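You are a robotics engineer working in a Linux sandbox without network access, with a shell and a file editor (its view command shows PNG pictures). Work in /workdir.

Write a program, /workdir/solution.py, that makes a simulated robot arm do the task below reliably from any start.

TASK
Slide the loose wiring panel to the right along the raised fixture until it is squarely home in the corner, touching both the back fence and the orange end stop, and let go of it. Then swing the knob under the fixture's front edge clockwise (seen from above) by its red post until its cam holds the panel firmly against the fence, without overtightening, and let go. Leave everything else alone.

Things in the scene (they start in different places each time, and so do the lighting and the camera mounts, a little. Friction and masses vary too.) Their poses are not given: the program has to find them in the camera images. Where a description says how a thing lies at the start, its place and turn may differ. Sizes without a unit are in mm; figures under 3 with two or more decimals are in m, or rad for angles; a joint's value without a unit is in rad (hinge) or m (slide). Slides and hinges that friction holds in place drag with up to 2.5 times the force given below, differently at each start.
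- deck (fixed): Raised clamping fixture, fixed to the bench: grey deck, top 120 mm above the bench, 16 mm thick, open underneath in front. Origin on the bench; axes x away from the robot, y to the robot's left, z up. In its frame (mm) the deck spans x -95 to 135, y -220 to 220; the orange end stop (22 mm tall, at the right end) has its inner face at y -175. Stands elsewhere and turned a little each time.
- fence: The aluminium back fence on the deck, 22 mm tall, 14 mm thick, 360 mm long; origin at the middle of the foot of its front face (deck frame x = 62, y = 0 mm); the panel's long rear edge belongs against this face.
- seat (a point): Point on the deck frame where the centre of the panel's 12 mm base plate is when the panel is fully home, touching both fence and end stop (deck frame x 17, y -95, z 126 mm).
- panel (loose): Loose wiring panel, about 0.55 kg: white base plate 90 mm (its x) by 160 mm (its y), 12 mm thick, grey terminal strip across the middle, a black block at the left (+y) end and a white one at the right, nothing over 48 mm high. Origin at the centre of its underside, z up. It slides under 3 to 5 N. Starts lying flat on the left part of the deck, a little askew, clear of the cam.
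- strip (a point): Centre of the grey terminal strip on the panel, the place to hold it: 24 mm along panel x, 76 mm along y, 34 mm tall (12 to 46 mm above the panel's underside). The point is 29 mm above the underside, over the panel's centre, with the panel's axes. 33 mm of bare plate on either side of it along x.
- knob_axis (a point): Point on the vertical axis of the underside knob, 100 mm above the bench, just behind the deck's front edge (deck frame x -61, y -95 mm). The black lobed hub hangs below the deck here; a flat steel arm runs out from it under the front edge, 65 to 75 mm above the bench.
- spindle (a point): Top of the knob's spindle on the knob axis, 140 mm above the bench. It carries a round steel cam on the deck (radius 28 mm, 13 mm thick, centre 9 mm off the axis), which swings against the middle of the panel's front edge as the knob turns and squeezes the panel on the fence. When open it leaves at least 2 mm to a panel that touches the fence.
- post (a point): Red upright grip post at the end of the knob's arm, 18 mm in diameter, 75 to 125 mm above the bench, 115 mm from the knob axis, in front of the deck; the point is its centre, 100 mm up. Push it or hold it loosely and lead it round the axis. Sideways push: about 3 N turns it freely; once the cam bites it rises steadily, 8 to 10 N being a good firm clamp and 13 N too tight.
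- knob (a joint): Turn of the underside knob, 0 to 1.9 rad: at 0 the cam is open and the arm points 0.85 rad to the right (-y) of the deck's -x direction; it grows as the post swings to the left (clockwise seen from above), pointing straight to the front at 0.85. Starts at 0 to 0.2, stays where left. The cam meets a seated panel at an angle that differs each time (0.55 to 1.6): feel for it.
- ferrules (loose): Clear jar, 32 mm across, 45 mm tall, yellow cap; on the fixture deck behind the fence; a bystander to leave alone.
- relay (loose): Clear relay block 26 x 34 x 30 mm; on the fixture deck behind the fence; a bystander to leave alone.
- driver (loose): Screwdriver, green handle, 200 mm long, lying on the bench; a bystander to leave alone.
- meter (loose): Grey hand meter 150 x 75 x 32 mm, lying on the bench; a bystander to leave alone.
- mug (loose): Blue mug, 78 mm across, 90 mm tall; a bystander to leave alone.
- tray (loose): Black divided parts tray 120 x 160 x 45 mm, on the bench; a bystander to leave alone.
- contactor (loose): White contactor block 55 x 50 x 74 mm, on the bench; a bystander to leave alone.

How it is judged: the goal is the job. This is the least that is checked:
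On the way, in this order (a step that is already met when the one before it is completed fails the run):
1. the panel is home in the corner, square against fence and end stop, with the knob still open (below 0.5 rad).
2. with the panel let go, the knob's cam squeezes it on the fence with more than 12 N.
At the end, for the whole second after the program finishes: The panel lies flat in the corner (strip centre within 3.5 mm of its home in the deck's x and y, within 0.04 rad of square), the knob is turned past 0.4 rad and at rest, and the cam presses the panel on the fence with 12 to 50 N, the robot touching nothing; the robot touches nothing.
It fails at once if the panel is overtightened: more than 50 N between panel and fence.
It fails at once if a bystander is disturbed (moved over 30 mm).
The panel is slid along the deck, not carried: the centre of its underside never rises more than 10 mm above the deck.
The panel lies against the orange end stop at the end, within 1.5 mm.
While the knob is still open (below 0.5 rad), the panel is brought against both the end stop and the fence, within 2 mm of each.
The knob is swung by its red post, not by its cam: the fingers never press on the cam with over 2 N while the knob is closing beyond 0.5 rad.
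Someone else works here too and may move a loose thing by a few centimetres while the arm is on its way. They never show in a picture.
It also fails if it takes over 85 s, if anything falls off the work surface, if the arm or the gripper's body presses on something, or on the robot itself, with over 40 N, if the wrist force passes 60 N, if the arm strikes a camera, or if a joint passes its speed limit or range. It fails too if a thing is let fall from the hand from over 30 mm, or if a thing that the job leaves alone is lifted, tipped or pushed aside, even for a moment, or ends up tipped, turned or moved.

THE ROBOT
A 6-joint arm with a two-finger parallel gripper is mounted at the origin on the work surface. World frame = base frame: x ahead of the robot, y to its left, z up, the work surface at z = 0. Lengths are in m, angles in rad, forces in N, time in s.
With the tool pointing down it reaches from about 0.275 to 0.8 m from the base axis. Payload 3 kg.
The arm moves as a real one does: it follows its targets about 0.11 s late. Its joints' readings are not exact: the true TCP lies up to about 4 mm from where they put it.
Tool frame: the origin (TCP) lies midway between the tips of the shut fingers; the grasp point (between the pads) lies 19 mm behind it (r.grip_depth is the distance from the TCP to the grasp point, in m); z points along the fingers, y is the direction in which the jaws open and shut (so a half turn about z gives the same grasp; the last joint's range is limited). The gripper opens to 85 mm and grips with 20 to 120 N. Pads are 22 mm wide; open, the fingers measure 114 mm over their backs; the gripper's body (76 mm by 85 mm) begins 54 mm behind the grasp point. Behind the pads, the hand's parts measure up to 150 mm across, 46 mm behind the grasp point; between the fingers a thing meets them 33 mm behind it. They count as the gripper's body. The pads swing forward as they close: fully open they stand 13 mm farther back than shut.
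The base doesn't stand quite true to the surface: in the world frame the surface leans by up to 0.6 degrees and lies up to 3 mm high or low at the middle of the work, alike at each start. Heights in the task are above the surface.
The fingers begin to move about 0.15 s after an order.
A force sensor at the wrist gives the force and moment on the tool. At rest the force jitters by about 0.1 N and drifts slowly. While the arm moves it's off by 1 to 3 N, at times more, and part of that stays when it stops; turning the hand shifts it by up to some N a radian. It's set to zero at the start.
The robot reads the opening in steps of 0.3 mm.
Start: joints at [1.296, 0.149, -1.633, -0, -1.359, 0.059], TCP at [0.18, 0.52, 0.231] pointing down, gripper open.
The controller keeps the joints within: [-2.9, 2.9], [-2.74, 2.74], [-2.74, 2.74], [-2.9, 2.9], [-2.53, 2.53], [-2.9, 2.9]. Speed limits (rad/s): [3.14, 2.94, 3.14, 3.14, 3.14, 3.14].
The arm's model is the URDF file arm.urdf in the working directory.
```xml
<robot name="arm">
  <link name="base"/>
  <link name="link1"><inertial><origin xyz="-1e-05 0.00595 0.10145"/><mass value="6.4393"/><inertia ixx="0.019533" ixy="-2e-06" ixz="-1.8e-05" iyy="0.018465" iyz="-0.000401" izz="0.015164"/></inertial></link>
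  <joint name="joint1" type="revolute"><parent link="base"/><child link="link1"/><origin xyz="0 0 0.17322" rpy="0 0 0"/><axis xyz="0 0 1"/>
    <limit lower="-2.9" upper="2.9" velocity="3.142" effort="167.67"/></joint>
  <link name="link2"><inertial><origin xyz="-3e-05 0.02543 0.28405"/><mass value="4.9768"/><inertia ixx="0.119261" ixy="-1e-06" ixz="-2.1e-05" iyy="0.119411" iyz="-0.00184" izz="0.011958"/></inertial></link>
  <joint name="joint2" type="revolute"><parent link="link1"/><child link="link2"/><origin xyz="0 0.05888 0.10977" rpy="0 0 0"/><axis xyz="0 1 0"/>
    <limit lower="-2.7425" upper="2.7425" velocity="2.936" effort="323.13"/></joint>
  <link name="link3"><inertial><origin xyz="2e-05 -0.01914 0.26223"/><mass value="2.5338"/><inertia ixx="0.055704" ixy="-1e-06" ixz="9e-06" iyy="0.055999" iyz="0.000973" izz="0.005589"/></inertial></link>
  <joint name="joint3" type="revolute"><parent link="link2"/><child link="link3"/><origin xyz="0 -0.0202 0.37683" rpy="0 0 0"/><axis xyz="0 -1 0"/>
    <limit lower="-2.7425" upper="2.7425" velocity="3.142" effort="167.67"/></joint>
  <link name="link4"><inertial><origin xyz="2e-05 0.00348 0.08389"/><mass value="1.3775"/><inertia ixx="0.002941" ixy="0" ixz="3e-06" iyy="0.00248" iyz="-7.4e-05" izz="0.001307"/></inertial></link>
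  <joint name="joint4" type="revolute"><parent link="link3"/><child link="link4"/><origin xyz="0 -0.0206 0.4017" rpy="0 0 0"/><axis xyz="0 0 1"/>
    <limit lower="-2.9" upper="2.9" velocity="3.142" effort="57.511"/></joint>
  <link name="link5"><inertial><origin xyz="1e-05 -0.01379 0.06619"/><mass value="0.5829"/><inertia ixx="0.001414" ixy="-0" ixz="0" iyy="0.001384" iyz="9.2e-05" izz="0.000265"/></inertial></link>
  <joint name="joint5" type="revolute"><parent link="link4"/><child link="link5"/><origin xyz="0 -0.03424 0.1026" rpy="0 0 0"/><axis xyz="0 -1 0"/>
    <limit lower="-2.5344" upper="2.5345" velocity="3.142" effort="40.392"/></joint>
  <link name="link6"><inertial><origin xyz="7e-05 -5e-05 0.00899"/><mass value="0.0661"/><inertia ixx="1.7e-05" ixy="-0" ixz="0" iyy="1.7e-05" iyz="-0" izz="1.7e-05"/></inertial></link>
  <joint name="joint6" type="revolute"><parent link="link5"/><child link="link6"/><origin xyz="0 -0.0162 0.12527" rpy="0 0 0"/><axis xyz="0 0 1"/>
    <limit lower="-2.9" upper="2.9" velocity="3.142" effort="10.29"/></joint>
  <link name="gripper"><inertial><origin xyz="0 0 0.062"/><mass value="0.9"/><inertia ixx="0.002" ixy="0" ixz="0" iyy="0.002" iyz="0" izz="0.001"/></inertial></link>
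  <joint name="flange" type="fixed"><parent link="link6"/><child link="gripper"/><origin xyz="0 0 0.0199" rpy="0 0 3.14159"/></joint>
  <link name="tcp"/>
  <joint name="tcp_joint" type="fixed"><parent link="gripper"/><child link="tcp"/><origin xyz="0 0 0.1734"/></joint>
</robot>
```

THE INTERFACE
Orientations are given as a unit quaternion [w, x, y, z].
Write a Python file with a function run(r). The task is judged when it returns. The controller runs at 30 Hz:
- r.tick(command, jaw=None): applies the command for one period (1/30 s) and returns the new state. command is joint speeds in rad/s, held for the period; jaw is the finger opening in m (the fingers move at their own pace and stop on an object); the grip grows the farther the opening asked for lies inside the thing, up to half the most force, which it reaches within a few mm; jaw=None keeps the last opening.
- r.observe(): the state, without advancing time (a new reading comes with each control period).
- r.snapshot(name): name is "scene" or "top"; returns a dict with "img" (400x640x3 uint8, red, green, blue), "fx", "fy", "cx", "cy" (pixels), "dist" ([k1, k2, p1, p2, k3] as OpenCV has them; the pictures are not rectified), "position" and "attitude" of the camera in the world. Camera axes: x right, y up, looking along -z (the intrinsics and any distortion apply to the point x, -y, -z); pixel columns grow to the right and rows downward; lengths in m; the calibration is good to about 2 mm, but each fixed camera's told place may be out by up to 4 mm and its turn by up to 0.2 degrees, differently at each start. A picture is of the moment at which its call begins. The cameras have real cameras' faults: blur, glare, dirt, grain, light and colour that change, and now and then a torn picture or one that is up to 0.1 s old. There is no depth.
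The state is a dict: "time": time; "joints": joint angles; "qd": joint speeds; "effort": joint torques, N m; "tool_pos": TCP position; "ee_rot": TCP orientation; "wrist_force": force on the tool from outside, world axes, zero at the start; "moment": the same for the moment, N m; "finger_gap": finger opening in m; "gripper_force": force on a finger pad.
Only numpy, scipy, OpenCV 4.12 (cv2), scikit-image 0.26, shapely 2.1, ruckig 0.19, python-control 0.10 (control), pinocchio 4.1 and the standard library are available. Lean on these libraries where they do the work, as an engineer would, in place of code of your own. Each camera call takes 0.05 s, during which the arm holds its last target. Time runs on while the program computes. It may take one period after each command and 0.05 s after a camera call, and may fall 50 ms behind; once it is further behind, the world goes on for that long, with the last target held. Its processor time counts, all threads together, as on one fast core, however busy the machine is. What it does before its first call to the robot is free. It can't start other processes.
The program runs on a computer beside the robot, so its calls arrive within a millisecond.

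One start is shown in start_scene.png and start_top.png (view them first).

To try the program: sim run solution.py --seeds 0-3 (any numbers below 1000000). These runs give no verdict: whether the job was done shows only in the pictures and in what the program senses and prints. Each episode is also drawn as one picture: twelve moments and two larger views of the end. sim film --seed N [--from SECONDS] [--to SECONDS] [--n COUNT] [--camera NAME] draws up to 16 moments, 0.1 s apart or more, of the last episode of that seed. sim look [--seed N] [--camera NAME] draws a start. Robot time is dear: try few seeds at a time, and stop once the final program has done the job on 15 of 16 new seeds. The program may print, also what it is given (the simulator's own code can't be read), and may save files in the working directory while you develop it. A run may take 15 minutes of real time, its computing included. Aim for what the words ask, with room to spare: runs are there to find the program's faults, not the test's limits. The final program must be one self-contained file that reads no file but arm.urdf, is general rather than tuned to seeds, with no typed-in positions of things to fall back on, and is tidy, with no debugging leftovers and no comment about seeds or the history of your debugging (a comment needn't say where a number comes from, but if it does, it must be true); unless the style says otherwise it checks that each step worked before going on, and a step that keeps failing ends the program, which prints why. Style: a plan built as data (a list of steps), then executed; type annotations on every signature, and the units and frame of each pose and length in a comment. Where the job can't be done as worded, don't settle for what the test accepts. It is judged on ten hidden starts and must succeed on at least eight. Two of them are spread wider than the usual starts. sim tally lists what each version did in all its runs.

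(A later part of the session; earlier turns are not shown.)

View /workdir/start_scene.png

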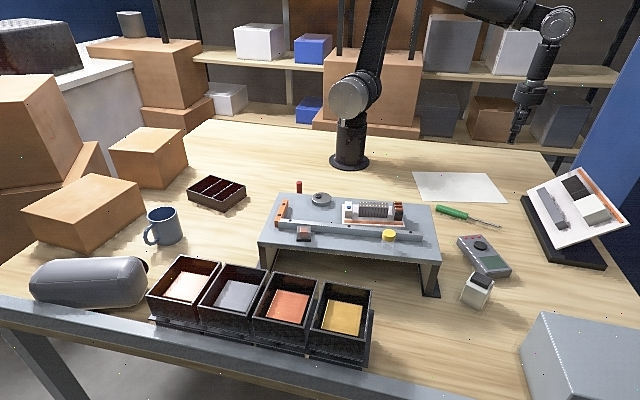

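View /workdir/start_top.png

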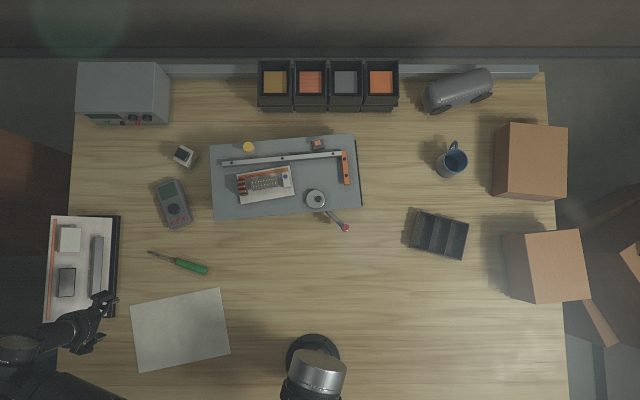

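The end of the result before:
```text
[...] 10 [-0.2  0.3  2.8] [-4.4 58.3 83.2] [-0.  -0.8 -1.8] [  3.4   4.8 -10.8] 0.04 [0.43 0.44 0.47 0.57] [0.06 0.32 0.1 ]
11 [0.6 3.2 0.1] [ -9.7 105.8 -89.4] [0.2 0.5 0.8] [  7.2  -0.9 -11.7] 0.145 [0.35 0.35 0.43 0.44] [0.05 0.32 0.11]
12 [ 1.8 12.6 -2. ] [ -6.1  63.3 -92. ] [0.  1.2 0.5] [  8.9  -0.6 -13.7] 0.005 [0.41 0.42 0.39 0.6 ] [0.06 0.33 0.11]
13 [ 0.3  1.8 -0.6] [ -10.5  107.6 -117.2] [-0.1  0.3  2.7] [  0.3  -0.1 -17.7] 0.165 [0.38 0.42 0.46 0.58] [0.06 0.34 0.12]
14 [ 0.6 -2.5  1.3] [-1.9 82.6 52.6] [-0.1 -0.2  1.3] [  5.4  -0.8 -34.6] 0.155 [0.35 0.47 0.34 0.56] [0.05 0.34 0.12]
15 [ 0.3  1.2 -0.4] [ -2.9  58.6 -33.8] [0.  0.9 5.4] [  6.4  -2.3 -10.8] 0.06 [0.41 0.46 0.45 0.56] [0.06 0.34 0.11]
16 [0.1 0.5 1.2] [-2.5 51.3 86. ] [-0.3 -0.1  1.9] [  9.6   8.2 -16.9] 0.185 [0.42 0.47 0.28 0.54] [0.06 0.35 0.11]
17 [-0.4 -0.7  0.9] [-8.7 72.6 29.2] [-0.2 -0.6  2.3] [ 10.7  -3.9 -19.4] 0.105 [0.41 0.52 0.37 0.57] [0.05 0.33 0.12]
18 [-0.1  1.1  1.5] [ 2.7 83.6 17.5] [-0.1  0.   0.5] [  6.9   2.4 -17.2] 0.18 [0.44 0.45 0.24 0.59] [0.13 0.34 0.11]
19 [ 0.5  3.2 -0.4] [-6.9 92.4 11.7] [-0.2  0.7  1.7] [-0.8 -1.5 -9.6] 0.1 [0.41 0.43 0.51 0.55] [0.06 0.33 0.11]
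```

```bash
cd /workdir; cat > dev/p2.py <<'E'

# ---------------------------------------------------------------- arm

class Arm:
    """Keeps the tool pointing down and moves it in (x, y, z, yaw): m, m, m, rad, world frame.

    Yaw is the heading of the line along which the jaws open.
    """

    def __init__(self, r: Any) -> None:
        self.model = pin.buildModelFromUrdf("arm.urdf")
        self.data = self.model.createData()
        self.tcp = self.model.getFrameId("tcp")
        self.r = r
        self.state = r.observe()
        self.joints = np.array(self.state["joints"])  # commanded
        self.target = self.pose  # commanded TCP pose
        self.readings: deque[Array] = deque(maxlen=8)
        self.zero = np.zeros(4)

    @property
    def pose(self) -> Array:
        """Measured TCP pose."""
        jaw_axis = Rotation.from_quat(self.state["ee_rot"], scalar_first=True).as_matrix()[:, 1]
        return np.append(self.state["tool_pos"], np.arctan2(jaw_axis[1], jaw_axis[0]))

    def load(self, samples: int = 2) -> Array:
        """Mean recent force on the tool (N, world) and its moment about the vertical (N m)."""
        return np.mean(list(self.readings)[-samples:], axis=0) - self.zero

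    def step(self, target: Array, jaw: float | None = None) -> None:
        """Command a nearby TCP pose for one period."""
        c, s = np.cos(target[3]), np.sin(target[3])
        rotation = np.array([[-s, c, 0], [c, s, 0], [0, 0, -1]])
        joints = self.joints.copy()
        for _ in range(2):
            jacobian = pin.computeFrameJacobian(self.model, self.data, joints, self.tcp, pin.LOCAL_WORLD_ALIGNED)
            now = pin.updateFramePlacement(self.model, self.data, self.tcp)
            error = np.append(target[:3] - now.translation, pin.log3(rotation @ now.rotation.T))
            joints += np.linalg.solve(jacobian, error)
        if np.any(np.abs(joints) > self.model.upperPositionLimit - 0.03):
            raise StepFailed("the pose is outside the arm's joint range")
        speeds = (joints - self.joints) / DT
        speeds /= max(1.0, np.abs(speeds).max() / 2.0)
        self.state = self.r.tick(speeds, jaw=jaw)
        self.joints += speeds * DT
        self.target = np.array(target)
        self.readings.append(np.append(self.state["wrist_force"], self.state["moment"][2]))

    def hold(self, seconds: float, jaw: float | None = None) -> None:
        """Stand still, optionally ordering a jaw opening (m)."""
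        for _ in range(round(seconds / DT)):
            self.step(self.target, jaw)

    def tare(self) -> None:
        """Come to rest and take the present load as zero."""
        self.hold(0.5)
        self.zero = np.mean(self.readings, axis=0)

    def move(self, goal: Array, speed: float = 0.3, jaw: float | None = None, limit: float = np.inf) -> bool:
        """Straight jerk-limited move at `speed` m/s; stops and gives False if the force passes `limit` N."""
        plan = InputParameter(4)
        plan.current_position, plan.target_position = list(self.target), list(goal)
        plan.max_velocity = [speed] * 3 + [1.0]
        plan.max_acceleration = [0.6] * 3 + [2.0]
        plan.max_jerk = [3.0] * 3 + [10.0]
        plan.synchronization = Synchronization.Phase
        path = Trajectory(4)
        Ruckig(4).calculate(plan, path)
        for t in np.arange(DT, path.duration + DT, DT):
            self.step(np.array(path.at_time(min(t, path.duration))[0]), jaw)
            if np.linalg.norm(self.load(1)[:3]) > limit:
                return False
        return True

    def look(self, camera: str, shots: int = 3) -> View:
        """A picture from the named camera."""
        return View([self.r.snapshot(camera) for _ in range(shots)])
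E
sed -i 's/^from ruckig import.*/from ruckig import InputParameter, Ruckig, Synchronization, Trajectory/' dev/p1.py
cat > dev/log.py <<'E'

import pickle as _pk
class _R:
    def __init__(s,r): s.r=r; s.L=[]; s.S=[]; s.grip_depth=r.grip_depth; s.arm=None
    def observe(s): return s.r.observe()
    def snapshot(s,n):
        d=s.r.snapshot(n); s.S.append((n,s.r.observe()['time'],d)); return d
    def tick(s,c,jaw=None):
        st=s.r.tick(c,jaw=jaw); a=_A[0]
        s.L.append(dict(st,target=a.target.copy(),qc=a.joints.copy(),zero=a.zero.copy())); return st
_A=[None]; _oi=Arm.__init__
def _ni(s,r): _A[0]=s; _oi(s,r)
Arm.__init__=_ni
_run=run
def run(r):
    R=_R(r)
    import os
    name=None
    try: _run(R)
    finally:
        import time
        name=f'data/log_{time.time_ns()//10**6%10**8}.pkl'; _pk.dump((R.L,R.S),open(name,'wb')); print('LOG',name)
E
cat > dev/e1.py <<'E'

def run(r):
    np.set_printoptions(suppress=True,precision=4)
    a=Arm(r); top=a.look('top'); D,_=find_deck(top); P,_=find_panel(top,D,False); k,_=find_knob(top,D)
    Q0,s=find_panel(a.look('scene'),D,True)
    T=lambda m:print(round(a.state['time'],2),m,a.target,a.pose,a.load(),a.state['finger_gap'],a.state['gripper_force'])
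    print(D,P,k,Q0,s)
    a.move(np.array([P[0],P[1],.24,P[2]]),jaw=.052)
    a.move(np.array([P[0],P[1],.185,P[2]])); a.tare(); T('hover')
    Q,s=find_panel(a.look('scene'),D,True); print(Q-Q0,s); a.look('top')
    if np.hypot(*(Q-Q0)[:2])>.004:
        P=P+Q-Q0; a.move(np.array([P[0],P[1],.185,P[2]]))
    print(a.move(np.array([P[0],P[1],.144,P[2]]),.03,limit=8)); a.tare(); T('down')
    a.hold(1.2,.020); T('grip'); a.look('scene')
    def go(v,stop,tm):
        for i in range(int(tm*30)):
            l=a.load(); d=np.r_[turned(np.array(v[:2]),D[2]),v[2:]]
            a.step(a.target+d*DT)
            if stop(np.r_[turned(a.load()[:2],-D[2]),a.load()[2:]]): break
        a.hold(.6)
    go([0,0,-.001,0],lambda l:l[2]>10,3); T('z')
    go([0,0,.001,0],lambda l:l[2]<1,3); T('z')
    g=a.target.copy(); g[3]=D[2]; a.move(g); T('sq')
    go([.004,0,0,0],lambda l:l[0]<-12,10); T('fence')
    go([0,0,0,.005],lambda l:abs(l[3])>1.2,3); T('yaw')
    go([0,0,0,-.005],lambda l:False,2); T('yaw')
    go([-.002,0,0,0],lambda l:l[0]>-2,3); T('back')
    go([0,-.02,0,0],lambda l:np.linalg.norm(l[:3])>12,2); T('slide')
E
cat dev/p1.py dev/p2.py dev/e1.py dev/log.py > dev/x.py; sim run dev/x.py --seeds 0
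cat > dev/pl.py <<'E'
import pickle,sys,numpy as np,cv2
from scipy.spatial.transform import Rotation as Ro
def load(n):
    L,S=pickle.load(open(n,'rb')); return {k:np.array([l[k] for l in L]) for k in L[0]},S
def plot(panels,out='/tmp/p.png',W=1500,H=230):
    ims=[]
    for title,t,ys in panels:
        im=np.full((H,W,3),255,np.uint8); ys=np.array(ys).reshape(len(t),-1); lo,hi=ys.min(),ys.max()+1e-9
        X=lambda t_:(60+(t_-t.min())/(t.max()-t.min())*(W-70)); Y=lambda y:H-18-(y-lo)/(hi-lo)*(H-30)
        def ticks(a,b,n):
            s=10**np.floor(np.log10((b-a)/n)); s*=[m for m in(1,2,5,10) if (b-a)/s/m<=n][0]; return np.arange(np.ceil(a/s)*s,b,s)
        for y in ticks(lo,hi,10): cv2.line(im,(60,int(Y(y))),(W,int(Y(y))),(220,)*3); cv2.putText(im,f'{y:.4g}'[:7],(2,int(Y(y))+4),0,.4,(0,0,0))
        for x in ticks(t.min(),t.max(),30): cv2.line(im,(int(X(x)),0),(int(X(x)),H-15),(220,)*3); cv2.putText(im,f'{x:.4g}',(int(X(x))-8,H-3),0,.4,(0,0,0))
        for j in range(ys.shape[1]): cv2.polylines(im,[np.c_[X(t),Y(ys[:,j])].astype(np.int32)],False,[(0,0,220),(0,150,0),(220,0,0),(0,0,0),(200,0,200)][j%5],1,cv2.LINE_AA)
        cv2.putText(im,title,(70,14),0,.5,(0,0,0)); ims.append(im)
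    cv2.imwrite(out,np.vstack(ims))
if __name__=='__main__':
    d,S=load(sys.argv[1]); t=d['time']; m=(t>float(sys.argv[2]))&(t<float(sys.argv[3])); d={k:v[m] for k,v in d.items()}; t=t[m]
    j=Ro.from_quat(d['ee_rot'],scalar_first=True).as_matrix()[:,:,1]; yaw=np.arctan2(j[:,1],j[:,0])
    F=d['wrist_force']; c,s=np.cos(yaw),np.sin(yaw); Fh=np.c_[c*F[:,0]+s*F[:,1],-s*F[:,0]+c*F[:,1],F[:,2]]
    plot([('F hand frame (r=jaw,g,b=z)',t,Fh),('M',t,d['moment']),('target-pos mm, mrad',t,np.clip(np.c_[d['target'][:,:3]-d['tool_pos'],d['target'][:,3]-yaw]*1e3,-5,5)),('vel mm/s',t,np.clip(np.gradient(d['target'],t,axis=0)*1e3,-40,40)),('gap, gripF',t,np.c_[d['finger_gap']*1e3,d['gripper_force']])])
E
python dev/pl.py $(ls -t data/log*|head -1) 0 100
```

View /tmp/p.png

```text
seed 0: ran (32.35 s, 0.63 s of it while the program computed)
  peaks (forces smoothed over 0.04 s; joint_speed as a share of its limit): {'wrist_N': 19.22, 'joint_speed': 0.33}
  printed:
    [ 0.5645 -0.0067 -0.0644] [ 0.5652  0.0974 -0.0332] 0.1350000000000002 [ 0.556   0.0957 -0.0434] 0.4279197156429291
    4.3 hover [ 0.5652  0.0974  0.185  -0.0332] [ 0.5658  0.0972  0.1855 -0.0338] [ 0.0108  0.0321 -0.0143 -0.0006] 0.051985 0.0
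    [ 0.0001 -0.0002  0.0036] 0.38198283314704895
    True
    6.8 down [ 0.5652  0.0974  0.144  -0.0332] [ 0.5655  0.0972  0.1443 -0.0339] [ 0.0062  0.0149  0.0473 -0.0014] 0.051985 0.0
    8.0 grip [ 0.5652  0.0974  0.144  -0.0332] [ 0.5656  0.0972  0.1445 -0.0339] [-2.6794  1.2735 18.9419 -0.11  ] 0.022761 62.46723532676697
    8.78 z [ 0.5652  0.0974  0.144  -0.0332] [ 0.5656  0.0972  0.1445 -0.0339] [-2.6747  1.2742 18.8933 -0.1117] 0.022761 62.46742129325867
    12.38 z [ 0.5652  0.0974  0.147  -0.0332] [ 0.5656  0.0972  0.1445 -0.0338] [-2.6321  1.2951 18.9508 -0.1113] 0.022761 62.467381954193115
    12.85 sq [ 0.5652  0.0974  0.147  -0.0644] [ 0.5656  0.0972  0.1445 -0.0556] [-0.771   0.3643 17.8554  0.7049] 0.022761 62.43821382522583
    19.42 fence [ 0.5891  0.0959  0.147  -0.0644] [ 0.587   0.0958  0.1472 -0.0642] [-13.4911   3.126   -0.4925  -0.4575] 0.022761 60.16326069831848
    23.02 yaw [ 0.5891  0.0959  0.147  -0.0494] [ 0.5868  0.0957  0.1471 -0.0512] [-15.2132   0.6802  -3.5819  -1.1155] 0.022761 60.694355964660645
    25.62 yaw [ 0.5891  0.0959  0.147  -0.0594] [ 0.5868  0.0957  0.1471 -0.0562] [-12.3479   1.7042  -3.8248  -0.8423] 0.022761 60.17757296562195
    28.45 back [ 0.5846  0.0962  0.147  -0.0594] [ 0.5852  0.0952  0.1476 -0.0599] [-0.1123  0.0192 -6.9096 -0.0018] 0.022761 59.36276078224182
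    31.05 slide [ 0.582   0.0562  0.147  -0.0594] [ 0.5823  0.0562  0.1475 -0.0598] [ 0.0313  0.0888 -6.9276  0.0037] 0.022761 59.36409652233124
    LOG data/log_20205023.pkl
seed 0 drawn, picture: /workdir/pics/film_21_0.png
1 run
```

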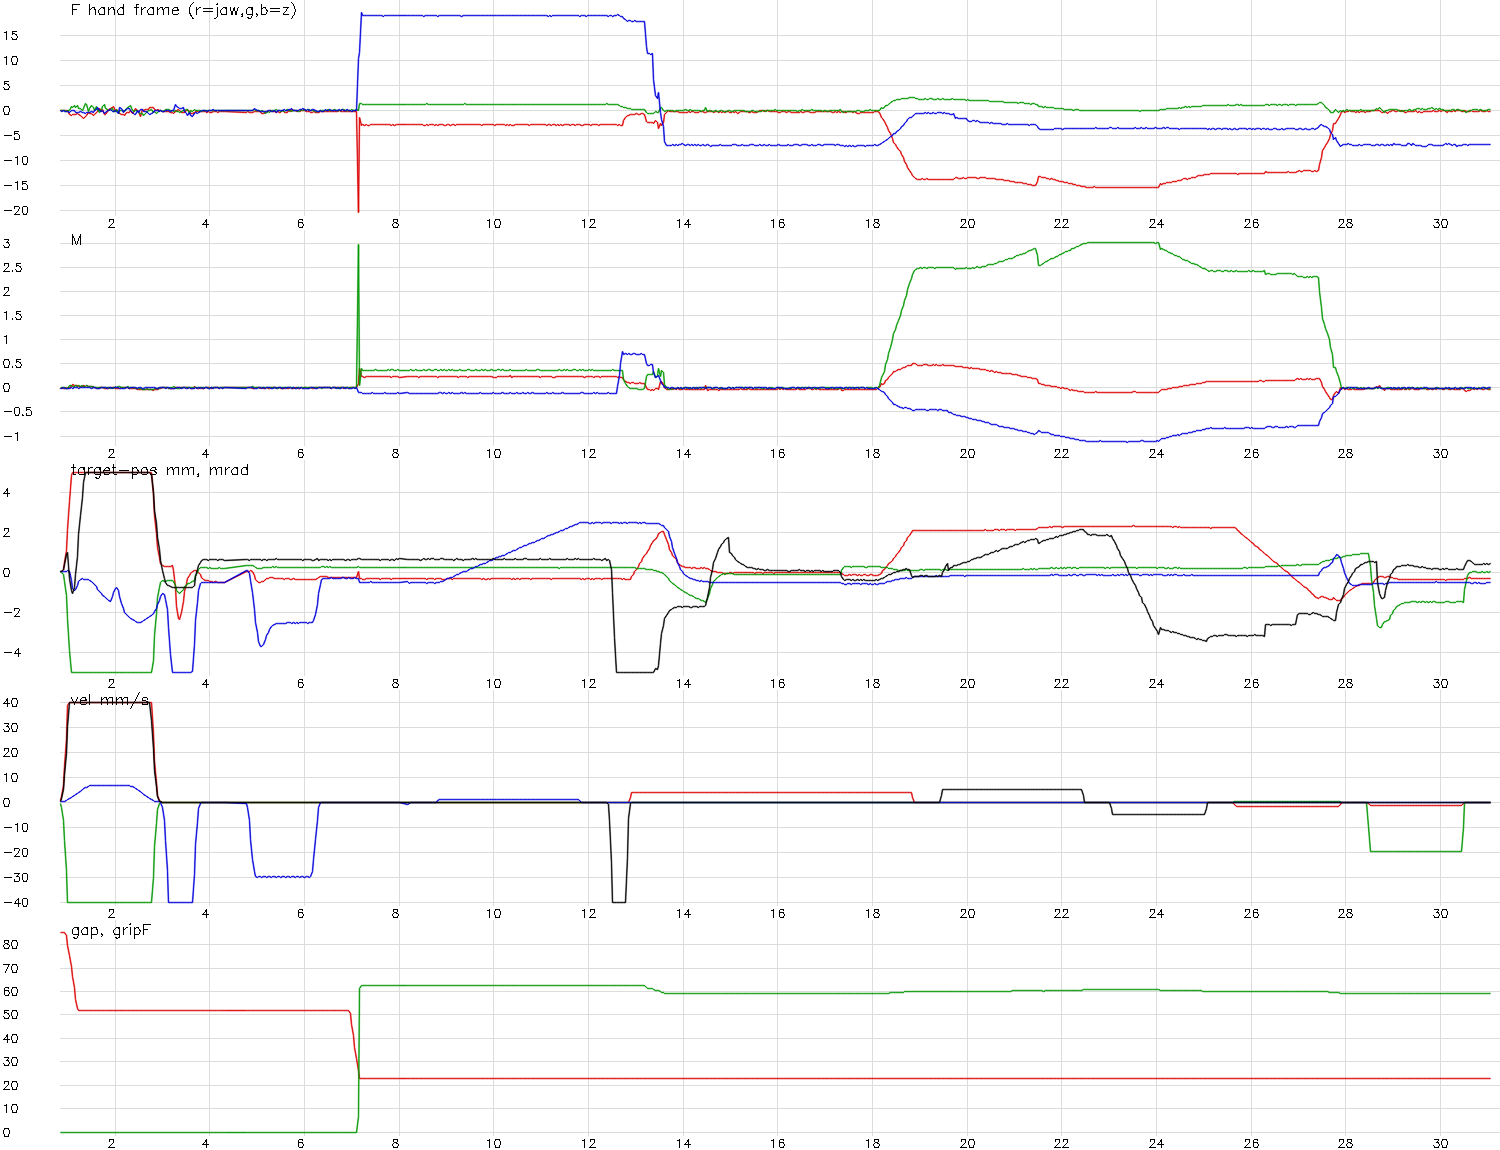

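```bash
cd /workdir; cat > dev/pj.py <<'E'
from pl import *
d,S=load(sys.argv[1]); t=d['time']; m=(t>float(sys.argv[2]))&(t<float(sys.argv[3])); d={k:v[m] for k,v in d.items()}; t=t[m]
e=(d['qc']-d['joints'])*1e3
plot([('qc-q 1,2,3 mrad',t,np.clip(e[:,:3],-8,8)),('qc-q 4,5,6',t,np.clip(e[:,3:],-8,8)),('q-q0 123',t,np.clip((d['joints']-d['joints'][len(t)//4])[:,:3]*1e3,-60,60)),('eff 123',t,(d['effort']-d['effort'][0])[:,:3]),('eff 456',t,(d['effort']-d['effort'][0])[:,3:]),('F',t,d['wrist_force'])])
E
python dev/pj.py $(ls -t data/log*|head -1) 4 100
```

View /tmp/p.png

View /workdir/pics/film_21_0.png

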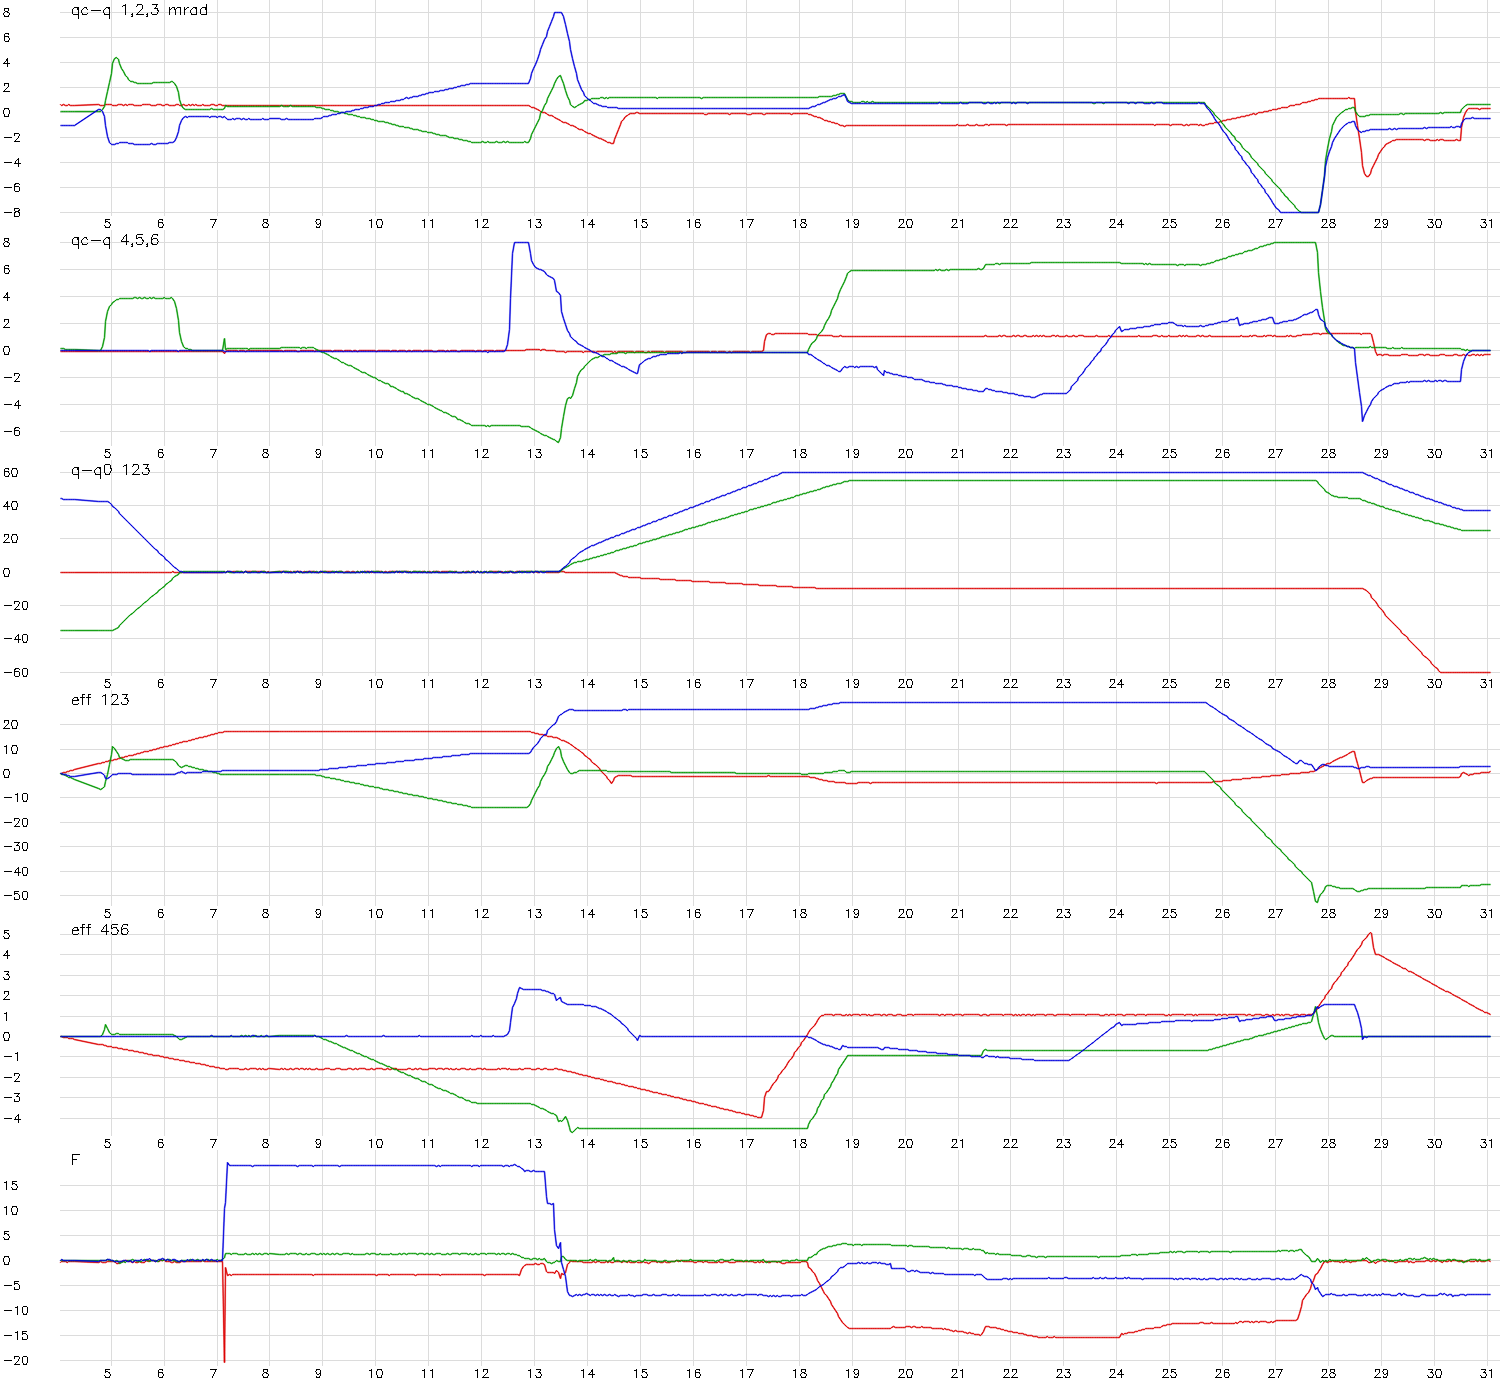

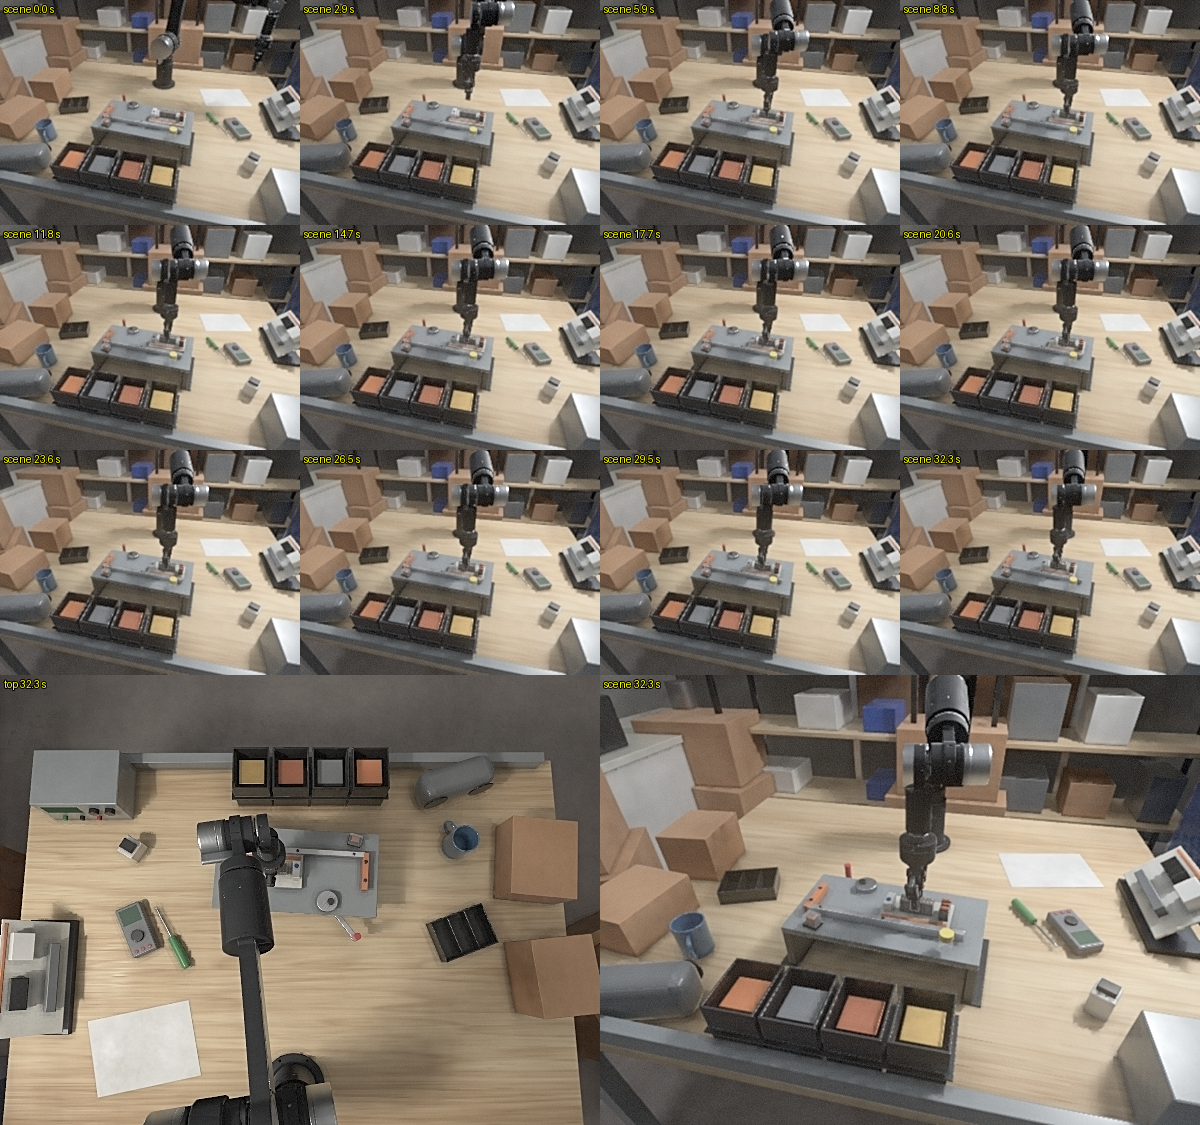

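```bash
cd /workdir; cat > dev/e2.py <<'E'

def run(r):
    np.set_printoptions(suppress=True,precision=4,linewidth=200)
    a=Arm(r); top=a.look('top'); D,_=find_deck(top); P,_=find_panel(top,D,False); k,_=find_knob(top,D)
    Q0,s=find_panel(a.look('scene'),D,True)
    L=lambda n=2:np.r_[turned(a.load(n)[:2],-D[2]),a.load(n)[2:]]
    T=lambda m:print(round(a.state['time'],2),m,to_frame(D,a.pose[[0,1,3]]),round(a.pose[2],4),L(),a.state['finger_gap'],round(a.state['gripper_force'],1))
    print(D,to_frame(D,P),k,Q0-P,s)
    a.move(np.array([P[0],P[1],.21,P[2]]),jaw=.058)
    a.move(np.array([P[0],P[1],.18,P[2]])); a.tare(); T('hover')
    Q,s=find_panel(a.look('scene'),D,True); print(Q-Q0,s)
    if np.hypot(*(Q-Q0)[:2])>.004:
        P=P+Q-Q0; a.move(np.array([P[0],P[1],.18,P[2]]))
    print(a.move(np.array([P[0],P[1],.141,P[2]]),.03,limit=8)); a.tare(); T('down')
    for j in np.arange(.058,.0265,-.001): a.step(a.target,j)
    a.hold(.4,.0265); T('loose')
    def go(v,stop,tm,reg=None):
        for i in range(int(tm*30)):
            v=np.array(v,float)
            if reg: v[0]=np.clip((L()[0]+reg)*.0008,-.005,.005)
            d=np.r_[turned(np.array(v[:2]),D[2]),v[2:]]
            a.step(a.target+d*DT)
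            if stop(L()): break
    def DF(): return to_frame(D,a.pose[[0,1,3]])
    g=a.target.copy(); g[3]=D[2]; a.move(g); T('sq')
    go([.008,0,0,0],lambda l:l[0]<-11,8); a.hold(.3); T('fence'); a.look('scene')
    go([-.008,0,0,0],lambda l:l[0]>-6,3);T('back')
    go([0,-.035,0,0],lambda l:l[1]>20 or DF()[1]<-.120,12,2.5); T('slide')
    go([0,-.008,0,0],lambda l:l[1]>14,6,2.5); a.hold(.3); T('stop')
    go([0,.008,0,0],lambda l:l[1]<3,3); T('back')
    go([.006,0,0,0],lambda l:l[0]<-12,3); a.hold(.3); T('fence')
    go([-.008,0,0,0],lambda l:l[0]>-4,3);T('back')
    go([0,-.006,0,0],lambda l:l[1]>12,3); a.hold(.3); T('stop')
    a.hold(.4,.04); go([0,.015,0,0],lambda l:False,.8); T('free'); z0=a.target.copy()
    go([0,0,-.004,0],lambda l:l[2]>3,4); T('plate')
    a.move(np.r_[z0[:2],.21,z0[3]])
    a.move(np.array([.25,-.25,.26,-.7])); a.hold(.2)
    top=a.look('top'); P,s=find_panel(top,D,False); k,_=find_knob(top,D); print('seen',to_frame(D,P),s,k)
    def pp(k,z,off=0): p=to_world(D,post_pose(k)); return np.array([p[0],p[1],z,p[2]])
    a.move(pp(k,.20),jaw=.04); a.move(pp(k,.14)); a.tare()
    print(a.move(pp(k,.099),.04,limit=6)); a.tare(); T('post')
    for j in np.arange(.04,.022,-.001): a.step(a.target,j)
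    a.hold(.3,.022); T('loose')
    H=[]; k0=k
    while k<1.85:
        k+=.15*DT; a.step(pp(k,.099)); f=a.load(4)[:2]@turned(np.array([1.,0]),a.pose[3]); H.append((k,f))
        base=np.median([h[1] for h in H if k0+.1<h[0]<.5] or [5])
        if f>base+5.5: break
    a.hold(.7); T('bite'); print(k,base,f)
    a.hold(.6,.04); T('open')
    a.move(pp(k,.2)); a.move(np.array([.25,-.25,.26,a.target[3]])); a.hold(.2)
    top=a.look('top'); P,s=find_panel(top,D,False); k,_=find_knob(top,D); print('seen',to_frame(D,P),s,k)
E
cat dev/p1.py dev/p2.py dev/e2.py dev/log.py > dev/x.py; sim run dev/x.py --seeds 0;python dev/pl.py $(ls -t data/log*|head -1) 4 100
```

View /tmp/p.png

```text
seed 0: ran (46.58 s, 0.81 s of it while the program computed)
  peaks (forces smoothed over 0.04 s; joint_speed as a share of its limit): {'wrist_N': 26.11, 'joint_speed': 0.33}
  printed:
    [ 0.5645 -0.0067 -0.0644] [-0.0059  0.1039  0.0312] 0.1350000000000002 [-0.0092 -0.0017 -0.0101] 0.4279197156429291
    4.12 hover [-0.0053  0.1038  0.0306] 0.1806 [ 0.0946 -0.0296  0.1316  0.0016] 0.057886 0.0
    [ 0.0003 -0.0002  0.0004] 0.36996299028396606
    True
    6.4 down [-0.0056  0.1037  0.0306] 0.1413 [-0.0092 -0.0182 -0.0117  0.0022] 0.057886 0.0
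    7.87 loose [-0.0057  0.1037  0.0305] 0.1413 [-5.9348 -0.2844  4.0904 -0.0442] 0.026695 3.0
    8.33 sq [-0.0057  0.1036  0.0053] 0.1413 [-3.2583 -2.6128  0.645   0.0637] 0.026414 1.6
    11.7 fence [0.017  0.1042 0.0005] 0.1415 [-15.2724   2.8144   7.6808  -0.1245] 0.026414 7.6
    12.42 back [0.0168 0.104  0.0006] 0.1411 [-5.4143  1.295   2.9993 -0.0507] 0.026414 0.7
    18.95 slide [ 0.0174 -0.1201  0.0026] 0.1428 [-9.7321 17.6108 12.8378 -0.0214] 0.026414 10.5
    19.28 stop [ 0.0173 -0.1251  0.0011] 0.1429 [-0.1905  7.5478  5.3263  0.0022] 0.026414 4.0
    20.22 back [ 0.0173 -0.1249 -0.006 ] 0.1428 [-1.1848  2.1981  2.8724  0.1123] 0.026414 1.7
    21.05 fence [ 0.0178 -0.1207 -0.0026] 0.141 [-14.9501  -5.0494   8.9616   0.1453] 0.026414 7.5
    21.65 back [ 0.0175 -0.1205 -0.0026] 0.1403 [-0.2428  0.1213  0.2732 -0.0004] 0.026414 0.0
    24.95 stop [ 0.0158 -0.1355 -0.0003] 0.1422 [-2.7549  5.3194  2.8404  0.0516] 0.026414 2.6
    26.15 free [ 0.0174 -0.1255 -0.0007] 0.1412 [ 0.2835 -0.249   0.1391  0.0037] 0.039902 0.0
    28.52 plate [ 0.0157 -0.1237  0.0005] 0.1327 [-0.9312  0.2956  3.6868 -0.0007] 0.039902 2.0
    seen [ 0.0154 -0.0924  0.0173] 0.479051798582077 0.1350000000000002
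    True
    36.15 post [-0.1476 -0.1703 -0.856 ] 0.0992 [-0.0213 -0.0036  0.0215 -0.0054] 0.039902 0.0
    37.05 loose [-0.1476 -0.1707 -0.8554] 0.0993 [0.1026 0.0907 0.0454 0.0054] 0.021918 0.0
    41.92 bite [-0.1752 -0.1061 -1.4818] 0.0993 [  4.8033 -10.7415  -5.7959   0.0528] 0.021918 5.4
    0.7600000000000007 4.381166889729708 10.007927219922722
    42.52 open [-0.1764 -0.1049 -1.4807] 0.0992 [ 0.3056 -0.406  -0.1396 -0.0039] 0.039902 0.0
    seen [ 0.0166 -0.0931  0.0034] 0.4453846514225006 0.7350000000000008
    LOG data/log_20431599.pkl
seed 0 drawn, picture: /workdir/pics/film_22_0.png
1 run
```

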